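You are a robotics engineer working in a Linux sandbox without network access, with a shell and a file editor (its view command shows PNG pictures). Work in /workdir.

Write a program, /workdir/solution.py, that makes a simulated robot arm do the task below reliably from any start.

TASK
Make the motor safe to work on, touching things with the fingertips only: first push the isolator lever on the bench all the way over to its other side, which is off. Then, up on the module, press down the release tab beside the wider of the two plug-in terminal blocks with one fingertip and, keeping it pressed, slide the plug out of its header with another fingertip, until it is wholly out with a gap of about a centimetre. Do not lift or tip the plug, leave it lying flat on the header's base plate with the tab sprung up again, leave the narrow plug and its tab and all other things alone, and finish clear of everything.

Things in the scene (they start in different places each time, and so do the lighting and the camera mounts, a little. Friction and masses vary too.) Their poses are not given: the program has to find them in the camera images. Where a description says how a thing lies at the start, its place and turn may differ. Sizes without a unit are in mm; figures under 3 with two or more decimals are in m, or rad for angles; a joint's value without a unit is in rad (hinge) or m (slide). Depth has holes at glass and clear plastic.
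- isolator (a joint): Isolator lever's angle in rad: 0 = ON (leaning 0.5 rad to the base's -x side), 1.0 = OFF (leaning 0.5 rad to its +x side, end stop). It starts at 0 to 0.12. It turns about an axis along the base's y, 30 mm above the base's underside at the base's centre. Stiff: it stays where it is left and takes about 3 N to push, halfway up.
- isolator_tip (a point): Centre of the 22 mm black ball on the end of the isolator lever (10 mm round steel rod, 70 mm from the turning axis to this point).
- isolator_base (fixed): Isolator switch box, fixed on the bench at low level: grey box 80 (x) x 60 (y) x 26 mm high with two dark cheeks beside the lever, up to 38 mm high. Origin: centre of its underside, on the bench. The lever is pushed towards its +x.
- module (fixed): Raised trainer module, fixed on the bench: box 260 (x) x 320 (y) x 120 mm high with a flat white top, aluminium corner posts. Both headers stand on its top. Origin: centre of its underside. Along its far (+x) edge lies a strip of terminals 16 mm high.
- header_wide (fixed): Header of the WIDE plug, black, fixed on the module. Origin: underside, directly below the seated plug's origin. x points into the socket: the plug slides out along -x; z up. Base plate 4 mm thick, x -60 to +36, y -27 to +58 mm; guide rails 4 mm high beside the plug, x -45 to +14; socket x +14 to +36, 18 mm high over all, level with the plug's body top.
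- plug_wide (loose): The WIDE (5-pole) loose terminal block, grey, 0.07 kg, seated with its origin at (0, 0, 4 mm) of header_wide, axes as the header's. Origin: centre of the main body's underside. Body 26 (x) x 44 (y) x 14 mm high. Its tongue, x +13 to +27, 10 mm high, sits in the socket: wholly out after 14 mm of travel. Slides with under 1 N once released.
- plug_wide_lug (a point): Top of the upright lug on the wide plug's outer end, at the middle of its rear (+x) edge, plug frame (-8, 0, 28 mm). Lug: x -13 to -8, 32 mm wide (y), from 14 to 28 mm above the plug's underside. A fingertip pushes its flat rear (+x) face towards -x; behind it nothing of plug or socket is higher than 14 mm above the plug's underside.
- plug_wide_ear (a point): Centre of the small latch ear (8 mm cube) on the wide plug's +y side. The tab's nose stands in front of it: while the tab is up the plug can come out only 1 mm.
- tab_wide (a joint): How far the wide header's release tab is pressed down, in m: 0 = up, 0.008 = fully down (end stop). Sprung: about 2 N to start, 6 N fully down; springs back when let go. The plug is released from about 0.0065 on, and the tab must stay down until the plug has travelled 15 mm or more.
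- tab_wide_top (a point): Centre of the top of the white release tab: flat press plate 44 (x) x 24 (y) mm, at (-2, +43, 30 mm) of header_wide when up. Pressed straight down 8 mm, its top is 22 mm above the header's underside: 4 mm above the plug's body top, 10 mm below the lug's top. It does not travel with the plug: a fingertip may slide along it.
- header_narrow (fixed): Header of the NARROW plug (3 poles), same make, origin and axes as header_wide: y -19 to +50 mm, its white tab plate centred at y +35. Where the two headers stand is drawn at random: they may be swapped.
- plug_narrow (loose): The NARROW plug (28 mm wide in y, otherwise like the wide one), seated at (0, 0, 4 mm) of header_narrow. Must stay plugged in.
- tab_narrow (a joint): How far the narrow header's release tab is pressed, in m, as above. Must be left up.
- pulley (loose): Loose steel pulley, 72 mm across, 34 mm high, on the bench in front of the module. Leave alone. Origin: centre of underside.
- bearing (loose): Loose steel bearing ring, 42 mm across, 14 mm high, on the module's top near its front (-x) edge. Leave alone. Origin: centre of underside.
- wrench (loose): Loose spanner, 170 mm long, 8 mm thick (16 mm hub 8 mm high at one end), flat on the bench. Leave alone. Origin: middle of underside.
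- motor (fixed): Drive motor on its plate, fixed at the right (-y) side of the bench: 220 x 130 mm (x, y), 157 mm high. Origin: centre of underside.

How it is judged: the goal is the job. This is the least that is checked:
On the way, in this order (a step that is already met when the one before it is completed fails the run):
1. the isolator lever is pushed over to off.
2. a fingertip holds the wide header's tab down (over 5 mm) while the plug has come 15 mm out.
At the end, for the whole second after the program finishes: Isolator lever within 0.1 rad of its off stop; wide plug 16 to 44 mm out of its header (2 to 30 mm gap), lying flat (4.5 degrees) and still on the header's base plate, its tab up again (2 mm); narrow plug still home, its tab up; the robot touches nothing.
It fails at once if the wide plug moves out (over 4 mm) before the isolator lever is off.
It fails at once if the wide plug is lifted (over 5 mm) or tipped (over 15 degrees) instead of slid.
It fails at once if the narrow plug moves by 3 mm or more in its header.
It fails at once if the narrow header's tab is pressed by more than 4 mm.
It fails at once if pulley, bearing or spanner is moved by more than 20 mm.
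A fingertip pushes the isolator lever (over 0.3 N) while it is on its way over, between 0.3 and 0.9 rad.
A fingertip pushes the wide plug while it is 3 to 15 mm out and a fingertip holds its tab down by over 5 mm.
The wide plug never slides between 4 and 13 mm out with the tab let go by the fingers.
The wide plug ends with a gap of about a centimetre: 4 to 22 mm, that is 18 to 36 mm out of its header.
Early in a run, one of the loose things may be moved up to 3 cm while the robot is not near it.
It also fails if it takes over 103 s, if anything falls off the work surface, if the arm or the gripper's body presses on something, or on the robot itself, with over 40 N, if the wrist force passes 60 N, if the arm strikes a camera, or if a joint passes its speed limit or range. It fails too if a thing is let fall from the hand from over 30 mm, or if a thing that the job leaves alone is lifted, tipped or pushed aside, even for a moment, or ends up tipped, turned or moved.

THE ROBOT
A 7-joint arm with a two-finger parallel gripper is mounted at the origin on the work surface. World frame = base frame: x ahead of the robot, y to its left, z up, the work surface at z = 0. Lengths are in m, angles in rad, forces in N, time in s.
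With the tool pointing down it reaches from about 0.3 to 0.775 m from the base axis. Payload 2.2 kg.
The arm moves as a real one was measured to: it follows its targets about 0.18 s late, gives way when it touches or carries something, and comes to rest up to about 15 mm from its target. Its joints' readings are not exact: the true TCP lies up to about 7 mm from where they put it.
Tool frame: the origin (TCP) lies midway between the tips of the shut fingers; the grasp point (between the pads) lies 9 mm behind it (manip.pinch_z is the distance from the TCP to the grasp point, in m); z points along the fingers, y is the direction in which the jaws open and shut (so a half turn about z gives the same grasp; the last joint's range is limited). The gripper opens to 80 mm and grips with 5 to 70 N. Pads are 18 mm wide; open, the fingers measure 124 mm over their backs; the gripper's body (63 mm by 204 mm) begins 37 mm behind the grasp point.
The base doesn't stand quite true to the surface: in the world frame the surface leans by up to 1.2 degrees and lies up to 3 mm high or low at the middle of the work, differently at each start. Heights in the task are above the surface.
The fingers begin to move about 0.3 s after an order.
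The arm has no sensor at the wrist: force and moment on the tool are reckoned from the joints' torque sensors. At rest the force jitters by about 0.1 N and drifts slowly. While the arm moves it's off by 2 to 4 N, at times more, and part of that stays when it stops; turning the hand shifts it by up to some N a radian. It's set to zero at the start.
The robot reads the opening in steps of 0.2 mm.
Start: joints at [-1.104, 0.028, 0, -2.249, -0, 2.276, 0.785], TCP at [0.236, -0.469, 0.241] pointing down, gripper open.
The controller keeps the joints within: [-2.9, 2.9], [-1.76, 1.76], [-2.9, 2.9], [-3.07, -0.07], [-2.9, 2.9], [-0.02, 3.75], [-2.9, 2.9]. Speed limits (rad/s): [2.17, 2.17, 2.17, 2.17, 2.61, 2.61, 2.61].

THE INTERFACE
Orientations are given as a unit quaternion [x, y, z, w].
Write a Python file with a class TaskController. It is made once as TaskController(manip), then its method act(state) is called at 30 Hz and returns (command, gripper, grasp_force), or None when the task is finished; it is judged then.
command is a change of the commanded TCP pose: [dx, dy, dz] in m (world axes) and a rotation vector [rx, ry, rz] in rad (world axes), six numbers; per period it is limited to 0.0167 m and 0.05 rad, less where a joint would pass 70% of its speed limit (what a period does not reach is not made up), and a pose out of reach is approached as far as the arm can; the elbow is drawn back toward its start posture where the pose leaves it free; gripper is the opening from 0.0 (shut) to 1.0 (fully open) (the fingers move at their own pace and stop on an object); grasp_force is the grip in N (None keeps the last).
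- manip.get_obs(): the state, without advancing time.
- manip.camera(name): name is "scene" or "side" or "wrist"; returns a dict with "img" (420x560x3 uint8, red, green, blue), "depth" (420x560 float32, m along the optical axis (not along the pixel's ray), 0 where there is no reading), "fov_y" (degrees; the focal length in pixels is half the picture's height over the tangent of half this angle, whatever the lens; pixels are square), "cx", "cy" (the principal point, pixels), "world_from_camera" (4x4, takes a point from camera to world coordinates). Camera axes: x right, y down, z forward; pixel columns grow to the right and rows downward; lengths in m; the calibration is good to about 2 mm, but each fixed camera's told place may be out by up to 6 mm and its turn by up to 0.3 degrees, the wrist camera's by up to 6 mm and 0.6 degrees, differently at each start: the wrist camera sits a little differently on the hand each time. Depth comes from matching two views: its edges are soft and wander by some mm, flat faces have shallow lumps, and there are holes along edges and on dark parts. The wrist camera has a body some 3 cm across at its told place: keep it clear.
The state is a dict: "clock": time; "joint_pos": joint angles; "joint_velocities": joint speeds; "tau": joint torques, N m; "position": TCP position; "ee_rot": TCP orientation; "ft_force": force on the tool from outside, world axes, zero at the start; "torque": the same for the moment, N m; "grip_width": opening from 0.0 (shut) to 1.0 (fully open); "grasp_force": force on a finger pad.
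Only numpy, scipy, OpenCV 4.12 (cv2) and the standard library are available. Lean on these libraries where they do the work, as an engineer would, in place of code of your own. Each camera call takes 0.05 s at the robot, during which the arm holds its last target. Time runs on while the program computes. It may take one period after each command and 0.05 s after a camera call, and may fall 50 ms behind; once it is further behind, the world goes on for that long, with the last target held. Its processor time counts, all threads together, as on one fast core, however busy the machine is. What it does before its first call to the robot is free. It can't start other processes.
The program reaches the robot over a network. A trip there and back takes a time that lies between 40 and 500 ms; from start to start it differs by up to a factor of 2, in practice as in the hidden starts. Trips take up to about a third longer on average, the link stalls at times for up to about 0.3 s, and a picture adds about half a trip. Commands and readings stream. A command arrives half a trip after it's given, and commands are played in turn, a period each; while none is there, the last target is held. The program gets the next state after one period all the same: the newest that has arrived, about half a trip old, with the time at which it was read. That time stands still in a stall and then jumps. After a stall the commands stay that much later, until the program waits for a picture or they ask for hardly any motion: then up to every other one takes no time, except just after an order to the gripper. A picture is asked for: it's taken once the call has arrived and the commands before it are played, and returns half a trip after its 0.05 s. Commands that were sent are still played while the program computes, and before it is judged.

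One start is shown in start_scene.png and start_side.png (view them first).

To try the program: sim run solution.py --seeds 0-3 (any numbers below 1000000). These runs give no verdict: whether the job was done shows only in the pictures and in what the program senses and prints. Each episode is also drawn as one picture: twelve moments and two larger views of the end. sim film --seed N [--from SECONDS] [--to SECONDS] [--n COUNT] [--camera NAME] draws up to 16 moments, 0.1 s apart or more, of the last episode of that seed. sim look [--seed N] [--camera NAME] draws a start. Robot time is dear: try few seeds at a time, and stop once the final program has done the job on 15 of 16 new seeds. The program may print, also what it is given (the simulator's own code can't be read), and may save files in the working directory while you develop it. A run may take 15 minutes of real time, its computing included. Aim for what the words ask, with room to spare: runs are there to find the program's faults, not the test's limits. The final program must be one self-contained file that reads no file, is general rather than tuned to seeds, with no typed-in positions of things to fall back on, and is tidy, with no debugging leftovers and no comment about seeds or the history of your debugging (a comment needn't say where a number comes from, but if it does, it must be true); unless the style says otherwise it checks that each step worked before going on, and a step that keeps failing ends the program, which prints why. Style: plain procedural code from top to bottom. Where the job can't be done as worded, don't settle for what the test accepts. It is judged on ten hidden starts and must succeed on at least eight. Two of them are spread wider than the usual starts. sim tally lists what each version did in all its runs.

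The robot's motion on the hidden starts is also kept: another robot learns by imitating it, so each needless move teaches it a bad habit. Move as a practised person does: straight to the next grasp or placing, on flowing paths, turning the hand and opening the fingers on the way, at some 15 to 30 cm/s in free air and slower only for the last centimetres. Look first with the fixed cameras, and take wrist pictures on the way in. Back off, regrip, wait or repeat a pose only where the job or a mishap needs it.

View /workdir/start_scene.png

View /workdir/start_side.png

```bash
cd /workdir; ls -la; sim --help; sim run --help; sim film --help; sim look --help; python3 -c "import numpy,scipy,cv2;print(numpy.__version__,scipy.__version__,cv2.__version__)"; nproc; python3 -c "import matplotlib"
```

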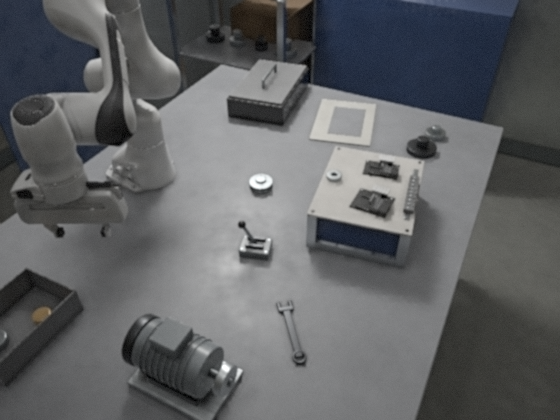

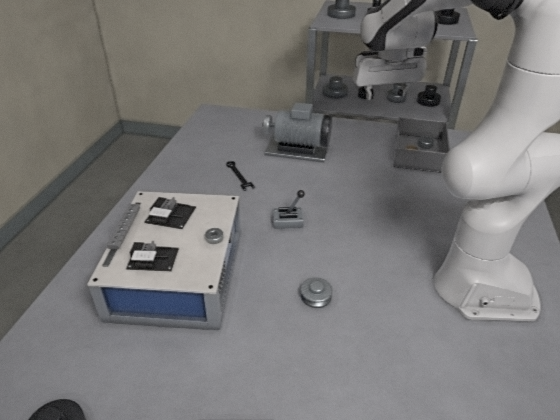

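```text
total 596
drwxr-xr-x  3 agent agent   4096 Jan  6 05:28 .
drwxr-xr-x 23 root  root    4096 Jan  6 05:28 ..
drwxr-xr-x  2 agent agent   4096 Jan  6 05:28 pics
-rw-r--r--  1 agent agent 296371 Jan  1  1970 start_scene.png
-rw-r--r--  1 agent agent 295758 Jan  1  1970 start_side.png
usage: sim [-h] {run,look,film,tally} ...

positional arguments:
  {run,look,film,tally}

options:
  -h, --help            show this help message and exit
usage: sim run [-h] [--seeds SEEDS] [--film] program

positional arguments:
  program

options:
  -h, --help     show this help message and exit
  --seeds SEEDS
  --film
usage: sim film [-h] [--seed SEED] [--from START] [--to STOP] [--n N]
                [--camera CAMERA]

options:
  -h, --help       show this help message and exit
  --seed SEED
  --from START
  --to STOP
  --n N
  --camera CAMERA
usage: sim look [-h] [--seed SEED] [--camera CAMERA]

options:
  -h, --help       show this help message and exit
  --seed SEED
  --camera CAMERA
2.3.5 1.16.1 4.12.0
4
Traceback (most recent call last):
  File "<string>", line 1, in <module>
    import matplotlib
ModuleNotFoundError: No module named 'matplotlib'
```

```bash
cd /workdir; mkdir -p data; cat > grab.py <<'E'
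import numpy as np, pickle, time, os
class TaskController:
    def __init__(s, manip):
        s.m=manip
        print([a for a in dir(manip) if not a.startswith('_')], manip.pinch_z)
    def act(s, st):
        d={n:s.m.camera(n) for n in ('scene','side','wrist')}
        d['state']=st
        print(st)
        for n in ('scene','side','wrist'): print(n,{k:v for k,v in d[n].items() if k not in('img','depth')})
        pickle.dump(d,open('data/start_%d.pkl'%(time.time_ns()//1000%10**10),'wb'))
        return None
E
time sim run grab.py --seeds 0-3; ls data pics; sim look --seed 0 --camera wrist
```

```text
seed 0: ran (3.0 s)
  peaks (forces smoothed over 0.04 s; joint_speed as a share of its limit): {'wrist_N': 0.08, 'joint_speed': 0.0}
  printed:
    ['MotionError', 'camera', 'get_obs', 'pinch_z'] 0.0088
    {'clock': 0.0, 'joint_pos': array([-1.10409529e+00,  2.64967436e-02,  1.28452015e-04, -2.24800662e+00,
            2.19830263e-08,  2.27615196e+00,  7.85409225e-01]), 'joint_velocities': array([-1.90028283e-03, -6.43658559e-04, -1.53560897e-03,  7.34539574e-05,
            9.65832431e-04,  3.22141104e-03,  1.22446072e-04]), 'tau': array([ -0.16289677, -28.65493776,  -0.10190696,  20.79261305,
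             0.48064687,   2.22920053,   0.22065541]), 'position': array([ 0.23644511, -0.46915166,  0.24208411]), 'ee_rot': array([ 8.51482628e-01, -5.24382164e-01,  7.02777902e-04,  4.30782910e-04]), 'ft_force': array([0., 0., 0.]), 'torque': array([-0.00156379, -0.00101152, -0.00235219]), 'grasp_force': 0.0, 'grip_width': 1.0002484472049689}
    scene {'fov_y': 46.56543520824663, 'cx': 281.49006157514305, 'cy': 204.58600549438464, 'world_from_camera': array([[ 0.89386461,  0.29735189, -0.33554122,  0.91122748],
           [ 0.44831292, -0.58505239,  0.67581745, -0.91165395],
           [ 0.0046464 , -0.75451677, -0.65626432,  0.93083507],
           [ 0.        ,  0.        ,  0.        ,  1.        ]])}
    side {'fov_y': 48.71884142498577, 'cx': 269.87184452975765, 'cy': 204.54674484378933, 'world_from_camera': array([[-0.95865109, -0.18042598,  0.22007853,  0.25241568],
           [-0.28426161,  0.57029092, -0.77069034,  0.80370529],
           [ 0.01354378, -0.80138301, -0.59799819,  0.79594199],
           [ 0.        ,  0.        ,  0.        ,  1.        ]])}
    wrist {'fov_y': 58.91206756416612, 'cx': 281.1439737603208, 'cy': 204.1430168405868, 'world_from_camera': array([[-8.93283844e-01, -4.15142872e-01, -1.72337951e-01,
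             2.92494023e-01],
           [-4.49492652e-01,  8.25508171e-01,  3.41310146e-01,
            -5.35312683e-01],
           [ 5.73912056e-04,  3.82351482e-01, -9.24016783e-01,
             3.34712716e-01],
           [ 0.00000000e+00,  0.00000000e+00,  0.00000000e+00,
             1.00000000e+00]])}
seed 1: ran (3.8 s)
  peaks (forces smoothed over 0.04 s; joint_speed as a share of its limit): {'wrist_N': 0.07, 'joint_speed': 0.0}
  printed:
    ['MotionError', 'camera', 'get_obs', 'pinch_z'] 0.0088
    {'clock': 0.0, 'joint_pos': array([-1.10409901e+00,  2.64982412e-02,  1.01159752e-04, -2.24801535e+00,
            1.73375043e-06,  2.27616614e+00,  7.85397402e-01]), 'joint_velocities': array([-0.00159348, -0.00024697,  0.00195834,  0.00158395,  0.00103409,
            0.00171344,  0.00088058]), 'tau': array([  0.43392035, -28.71066874,   0.48673744,  20.78038853,
             0.49309343,   2.2301384 ,   0.2197182 ]), 'position': array([ 0.23643042, -0.46915843,  0.24208078]), 'ee_rot': array([ 8.51477308e-01, -5.24390801e-01,  7.04605062e-04,  4.31587571e-04]), 'ft_force': array([0., 0., 0.]), 'torque': array([ 0.00232116, -0.00531071,  0.00157123]), 'grasp_force': 0.0, 'grip_width': 1.0002484472049689}
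    scene {'fov_y': 46.56543520824663, 'cx': 281.49006157514305, 'cy': 204.58600549438464, 'world_from_camera': array([[ 0.89625492,  0.27453536, -0.34836396,  0.92852362],
           [ 0.44345893, -0.56960085,  0.69202532, -0.92167268],
           [-0.00844299, -0.77471621, -0.63225272,  0.89301941],
           [ 0.        ,  0.        ,  0.        ,  1.        ]])}
    side {'fov_y': 48.71884142498577, 'cx': 269.87184452975765, 'cy': 204.54674484378933, 'world_from_camera': array([[-9.66622882e-01, -1.52524785e-01,  2.05855272e-01,
             2.64948741e-01],
           [-2.56201558e-01,  5.78532576e-01, -7.74377698e-01,
             8.27715844e-01],
           [-9.82189332e-04, -8.01271645e-01, -5.98299914e-01,
             8.00664436e-01],
           [ 0.00000000e+00,  0.00000000e+00,  0.00000000e+00,
             1.00000000e+00]])}
    wrist {'fov_y': 58.91206756416612, 'cx': 281.1439737603208, 'cy': 204.1430168405868, 'world_from_camera': array([[-8.93296774e-01, -4.15118908e-01, -1.72328657e-01,
             2.92476884e-01],
           [-4.49466955e-01,  8.25520066e-01,  3.41315216e-01,
            -5.35320822e-01],
           [ 5.74364131e-04,  3.82351818e-01, -9.24016643e-01,
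             3.34714867e-01],
           [ 0.00000000e+00,  0.00000000e+00,  0.00000000e+00,
             1.00000000e+00]])}
seed 2: ran (3.47 s)
  peaks (forces smoothed over 0.04 s; joint_speed as a share of its limit): {'wrist_N': 0.08, 'joint_speed': 0.0}
  printed:
    ['MotionError', 'camera', 'get_obs', 'pinch_z'] 0.0088
    {'clock': 0.0, 'joint_pos': array([-1.10407876e+00,  2.65036086e-02,  1.44638333e-04, -2.24800644e+00,
           -4.70421901e-06,  2.27617282e+00,  7.85401398e-01]), 'joint_velocities': array([ 1.08516190e-03,  8.69992599e-04,  7.24056487e-04, -7.50531541e-04,
            9.41302769e-04,  1.91291997e-04,  4.46525136e-05]), 'tau': array([ -0.30469516, -28.63625433,  -0.26285473,  20.79879769,
             0.48841798,   2.2321319 ,   0.19704824]), 'position': array([ 0.23646184, -0.46914773,  0.24208243]), 'ee_rot': array([ 8.51494056e-01, -5.24363597e-01,  7.07989475e-04,  4.35842285e-04]), 'ft_force': array([0., 0., 0.]), 'torque': array([ 0.00058458,  0.00304978, -0.00166102]), 'grasp_force': 0.0, 'grip_width': 1.0002484472049689}
    scene {'fov_y': 46.56543520824663, 'cx': 281.49006157514305, 'cy': 204.58600549438464, 'world_from_camera': array([[ 0.89482574,  0.28641342, -0.34242407,  0.92696813],
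           [ 0.4463016 , -0.59129438,  0.67170369, -0.90782276],
           [-0.01008848, -0.75388216, -0.6569322 ,  0.91275836],
           [ 0.        ,  0.        ,  0.        ,  1.        ]])}
    side {'fov_y': 48.71884142498577, 'cx': 269.87184452975765, 'cy': 204.54674484378933, 'world_from_camera': array([[-0.95795076, -0.17087413,  0.23050459,  0.2450878 ],
           [-0.28689562,  0.58330888, -0.75989582,  0.81932511],
           [-0.00460884, -0.79407353, -0.60780423,  0.83052523],
           [ 0.        ,  0.        ,  0.        ,  1.        ]])}
    wrist {'fov_y': 58.91206756416612, 'cx': 281.1439737603208, 'cy': 204.1430168405868, 'world_from_camera': array([[-8.93273385e-01, -4.15162251e-01, -1.72345479e-01,
             2.92500551e-01],
           [-4.49513437e-01,  8.25498277e-01,  3.41306702e-01,
            -5.35308151e-01],
           [ 5.73236844e-04,  3.82351802e-01, -9.24016651e-01,
             3.34717232e-01],
           [ 0.00000000e+00,  0.00000000e+00,  0.00000000e+00,
             1.00000000e+00]])}
seed 3: ran (3.68 s)
  peaks (forces smoothed over 0.04 s; joint_speed as a share of its limit): {'wrist_N': 0.08, 'joint_speed': 0.0}
  printed:
    ['MotionError', 'camera', 'get_obs', 'pinch_z'] 0.0088
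    {'clock': 0.0, 'joint_pos': array([-1.10407444e+00,  2.64898829e-02,  1.86816181e-04, -2.24801157e+00,
            9.66142083e-06,  2.27616306e+00,  7.85403504e-01]), 'joint_velocities': array([ 6.69897180e-05,  6.46412557e-04, -1.85010851e-04, -1.15174774e-03,
            2.35655501e-04, -1.23645535e-03,  1.80058217e-04]), 'tau': array([ -0.59432577, -28.94700983,  -0.55844646,  20.62389447,
             0.48514427,   2.2193768 ,   0.22680793]), 'position': array([ 0.23648381, -0.46913333,  0.24208655]), 'ee_rot': array([ 8.51503251e-01, -5.24348666e-01,  7.10666669e-04,  4.30385281e-04]), 'ft_force': array([0., 0., 0.]), 'torque': array([-0.00154483, -0.0021476 , -0.00328405]), 'grasp_force': 0.0, 'grip_width': 1.0002484472049689}
    scene {'fov_y': 46.56543520824663, 'cx': 281.49006157514305, 'cy': 204.58600549438464, 'world_from_camera': array([[ 0.89082932,  0.31312516, -0.32920472,  0.91106256],
           [ 0.45405351, -0.58792328,  0.66946369, -0.91584947],
           [ 0.01607881, -0.74585445, -0.66591487,  0.92587734],
           [ 0.        ,  0.        ,  0.        ,  1.        ]])}
    side {'fov_y': 48.71884142498577, 'cx': 269.87184452975765, 'cy': 204.54674484378933, 'world_from_camera': array([[-0.96113437, -0.14671855,  0.23386833,  0.21614863],
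           [-0.2758316 ,  0.54631697, -0.79085694,  0.83185941],
           [-0.01173285, -0.82462806, -0.56555363,  0.78156571],
           [ 0.        ,  0.        ,  0.        ,  1.        ]])}
    wrist {'fov_y': 58.91206756416612, 'cx': 281.1439737603208, 'cy': 204.1430168405868, 'world_from_camera': array([[-8.93247244e-01, -4.15211842e-01, -1.72361504e-01,
             2.92534803e-01],
           [-4.49565384e-01,  8.25476259e-01,  3.41291533e-01,
            -5.35287879e-01],
           [ 5.72043056e-04,  3.82345487e-01, -9.24019265e-01,
             3.34718410e-01],
           [ 0.00000000e+00,  0.00000000e+00,  0.00000000e+00,
             1.00000000e+00]])}
4 run
data:
start_3371493724.pkl
start_3371737222.pkl
start_3372218110.pkl
start_3372283311.pkl

pics:
picture: /workdir/pics/look_1.png

real	0m6.156s
user	0m0.020s
sys	0m0.012s
```

```bash
cd /workdir; cat > v.py <<'E'
import pickle,glob,cv2,numpy as np
from scipy.spatial.transform import Rotation as R
def cloud(c):
    d=c['depth'];h,w=d.shape;f=h/2/np.tan(np.radians(c['fov_y'])/2)
    u,v=np.meshgrid(np.arange(w),np.arange(h))
    p=np.stack([(u-c['cx'])/f*d,(v-c['cy'])/f*d,d],-1)
    T=c['world_from_camera'];return p@T[:3,:3].T+T[:3,3]
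def hm(c,lo=-.01,hi=.17):
    z=cloud(c)[...,2];im=cv2.applyColorMap((np.clip((z-lo)/(hi-lo),0,1)*255).astype('u1'),cv2.COLORMAP_TURBO);im[c['depth']==0]=0;return im
if __name__=='__main__':
  rows=[]
  for f in sorted(glob.glob('data/start*'))[:3]:
    d=pickle.load(open(f,'rb'))
    rows.append(np.hstack([d['scene']['img'][...,::-1],hm(d['scene']),d['side']['img'][...,::-1],hm(d['side'])]))
  cv2.imwrite('pics/a.png',np.vstack(rows))
  st=d['state'];T=np.eye(4);T[:3,:3]=R.from_quat(st['ee_rot']).as_matrix();T[:3,3]=st['position']
  print(np.round(np.linalg.inv(T)@d['wrist']['world_from_camera'],4)); print(T)
  cv2.imwrite('pics/b.png',np.hstack([d['wrist']['img'][...,::-1],hm(d['wrist'],0,.35)]))
E
python3 v.py
```

View /workdir/pics/a.png

View /workdir/pics/b.png

```text
[[-6.000e-04 -9.234e-01 -3.839e-01  8.450e-02]
 [ 1.000e+00 -8.000e-04  3.000e-04 -2.030e-02]
 [-6.000e-04 -3.839e-01  9.234e-01 -9.250e-02]
 [ 0.000e+00  0.000e+00  0.000e+00  1.000e+00]]
[[ 4.50027584e-01 -8.93014342e-01  7.47269339e-04  2.36430423e-01]
 [-8.93013126e-01 -4.50028204e-01 -1.47395087e-03 -4.69158433e-01]
 [ 1.65255155e-03 -4.00278013e-06 -9.99998635e-01  2.42080782e-01]
 [ 0.00000000e+00  0.00000000e+00  0.00000000e+00  1.00000000e+00]]
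```

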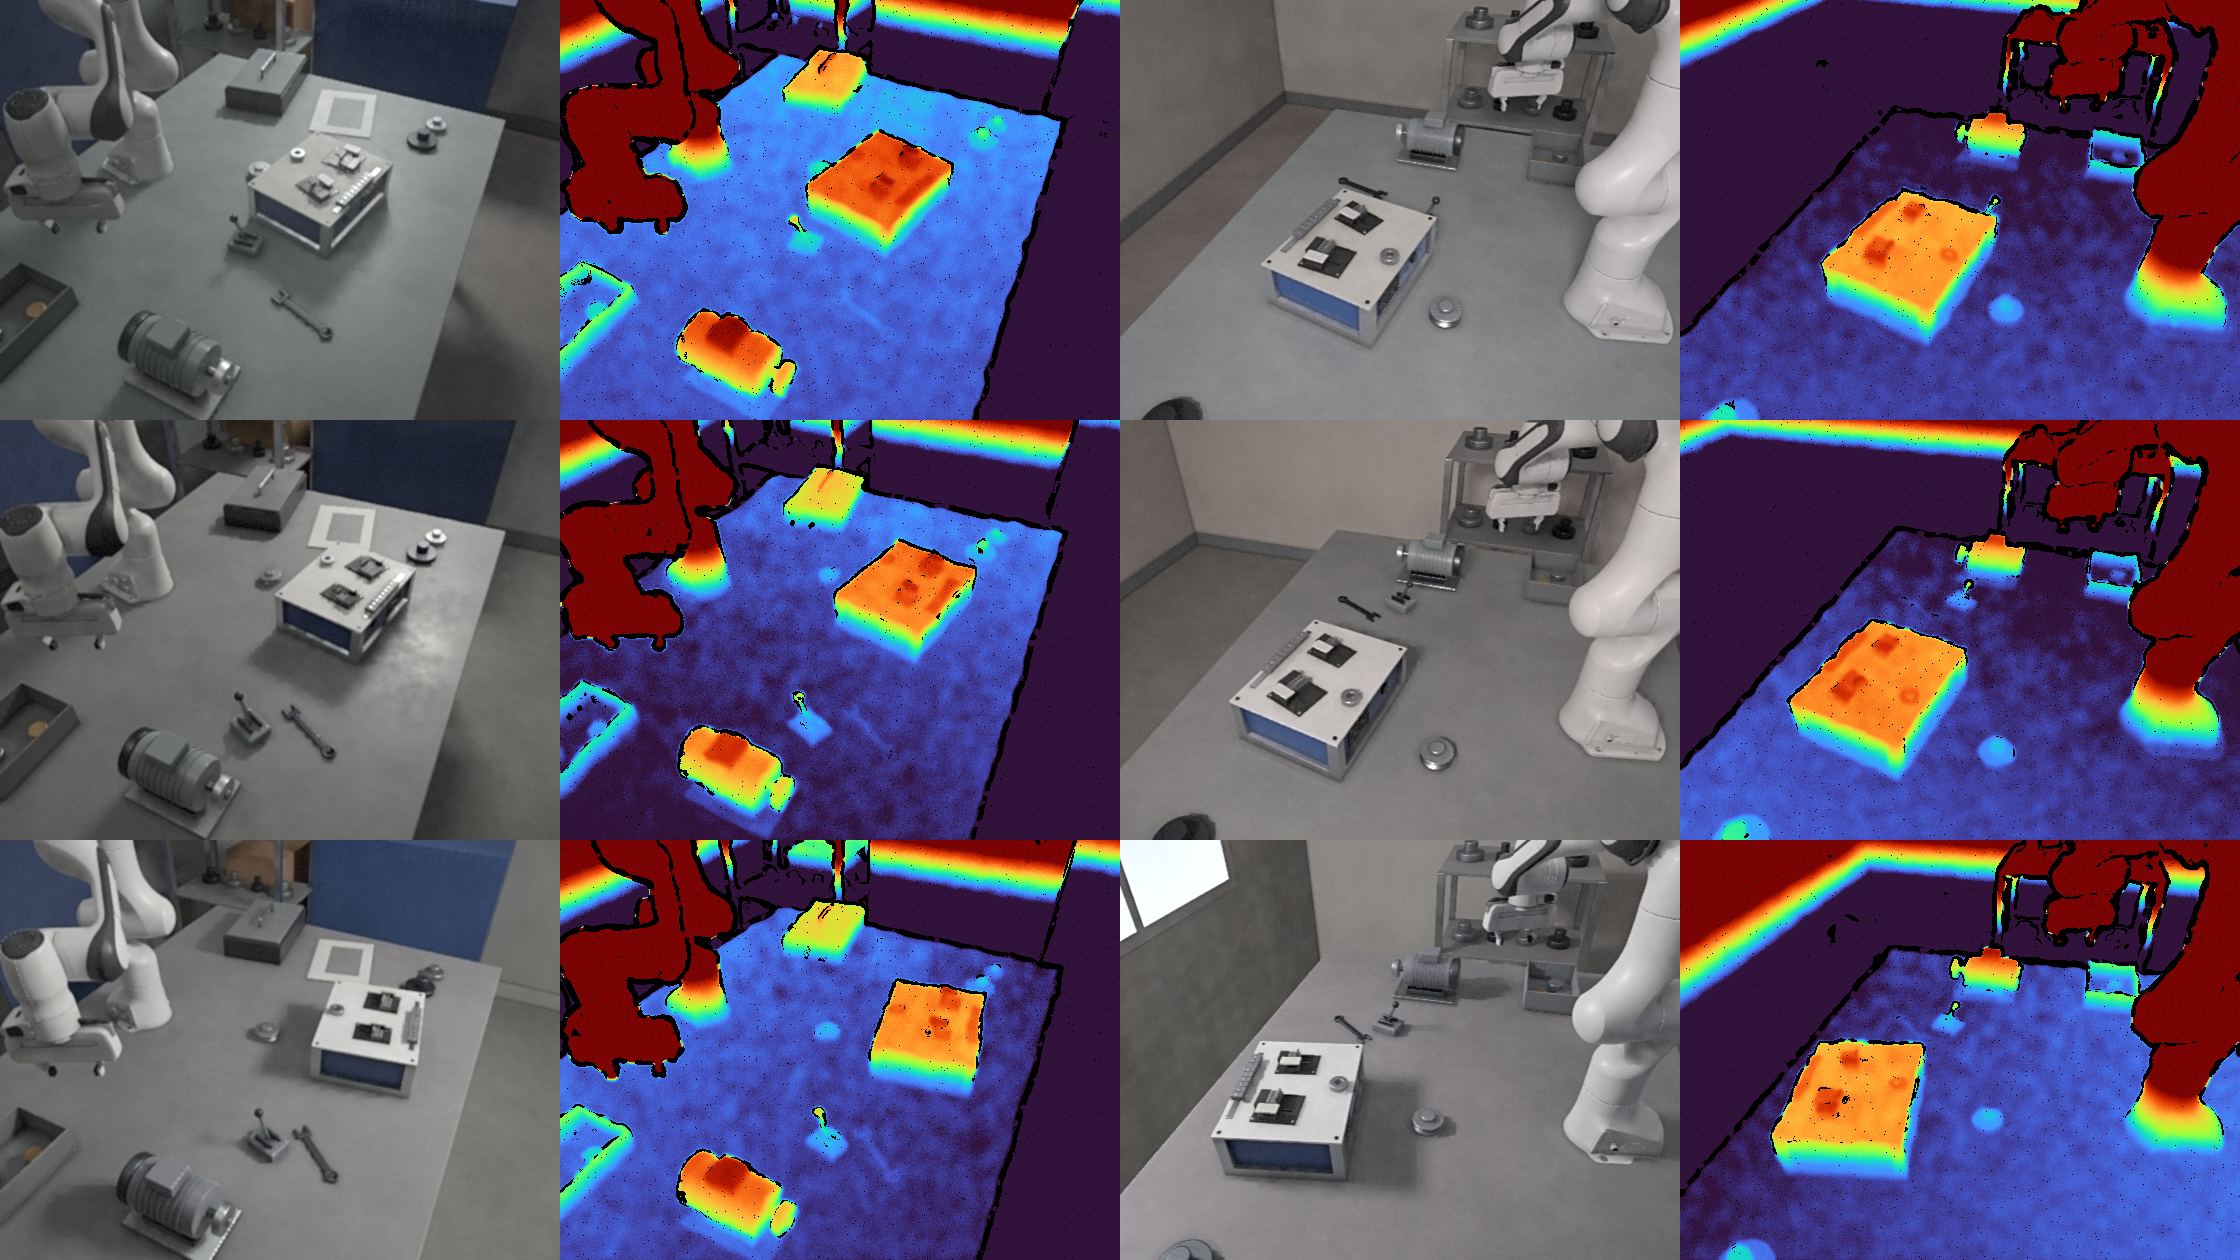

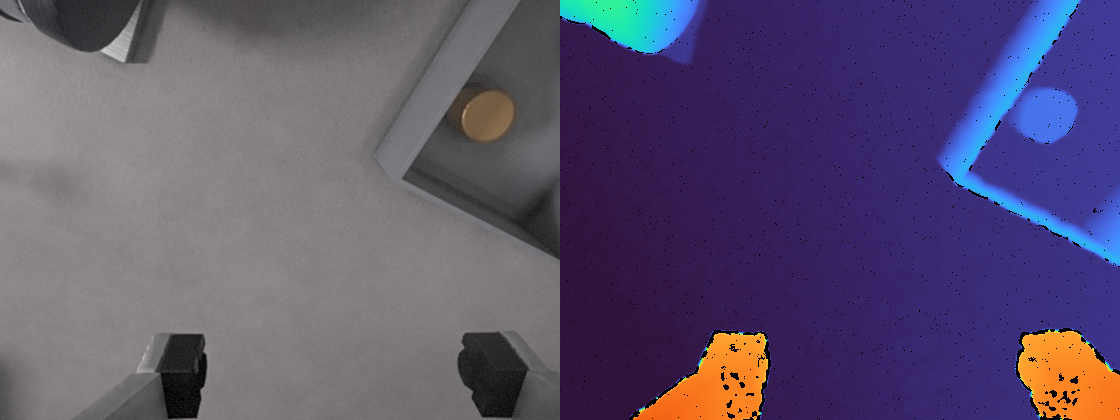

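```bash
cd /workdir; sim run grab.py --seeds 4-11 >/dev/null; cat > v2.py <<'E'
from v import *
def plane(P,ok):
    m=ok&(np.abs(P[...,2])<.03)&(P[...,0]>.15)&(P[...,0]<.8)&(np.abs(P[...,1])<.5)
    p=P[m][::5];A=np.c_[p[:,:2],np.ones(len(p))];k=np.ones(len(p),bool)
    for t in(.012,.006,.004,.004):
        co=np.linalg.lstsq(A[k],p[k,2],rcond=None)[0];k=np.abs(A@co-p[:,2])<t
    return co
def proj(c,P):
    T=c['world_from_camera'];p=(P-T[:3,3])@T[:3,:3];f=210/np.tan(np.radians(c['fov_y'])/2)
    return np.stack([p[...,0]/p[...,2]*f+c['cx'],p[...,1]/p[...,2]*f+c['cy']],-1).astype('f4')
if __name__=='__main__':
  rows=[]
  for f in sorted(glob.glob('data/start*')):
    d=pickle.load(open(f,'rb'));r=[]
    for n in('scene','side'):
        c=d[n];co=plane(cloud(c),c['depth']>0);print(n,co.round(4),end=' ')
        X,Y=np.meshgrid(np.arange(.25,.85,.002),np.arange(.45,-.45,-.002))
        Z=co[0]*X+co[1]*Y+co[2]+(.124 if n=='side' else .026)
        r.append(cv2.remap(c['img'],proj(c,np.stack([X,Y,Z],-1)),None,cv2.INTER_CUBIC)[...,::-1])
    print()
    rows.append(np.hstack(r))
  cv2.imwrite('pics/a.png',np.vstack([np.hstack(rows[i:i+3]) for i in range(0,12,3)]))
E
python3 v2.py
```

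View /workdir/pics/a.png

```text
scene [-0.0041  0.0165  0.0178] side [-0.0047  0.0134 -0.0014] 
scene [0.0043 0.0202 0.0001] side [ 0.0089  0.0157 -0.0056] 
scene [-0.0148  0.0028  0.0103] side [-0.0191 -0.0021  0.0112] 
scene [ 0.021   0.0039 -0.0154] side [ 0.0214 -0.0004 -0.0062] 
scene [-0.0037  0.0162  0.0068] side [0.0014 0.0188 0.0006] 
scene [0.0057 0.0176 0.0028] side [ 0.0089  0.0155 -0.0017] 
scene [-0.0129  0.0034  0.0123] side [-0.011   0.0011  0.0128] 
scene [-0.0144 -0.0019  0.0166] side [-0.0143 -0.001   0.0036] 
scene [-0.0042 -0.0048 -0.0027] side [-0.0082 -0.004   0.0051] 
scene [-0.0123 -0.0018  0.013 ] side [-0.0167 -0.0024 -0.0027] 
scene [-0.0082  0.0106  0.0127] side [-0.016   0.0105  0.0094] 
scene [ 0.0043 -0.0072 -0.0087] side [ 0.0081 -0.0054 -0.0073]
```

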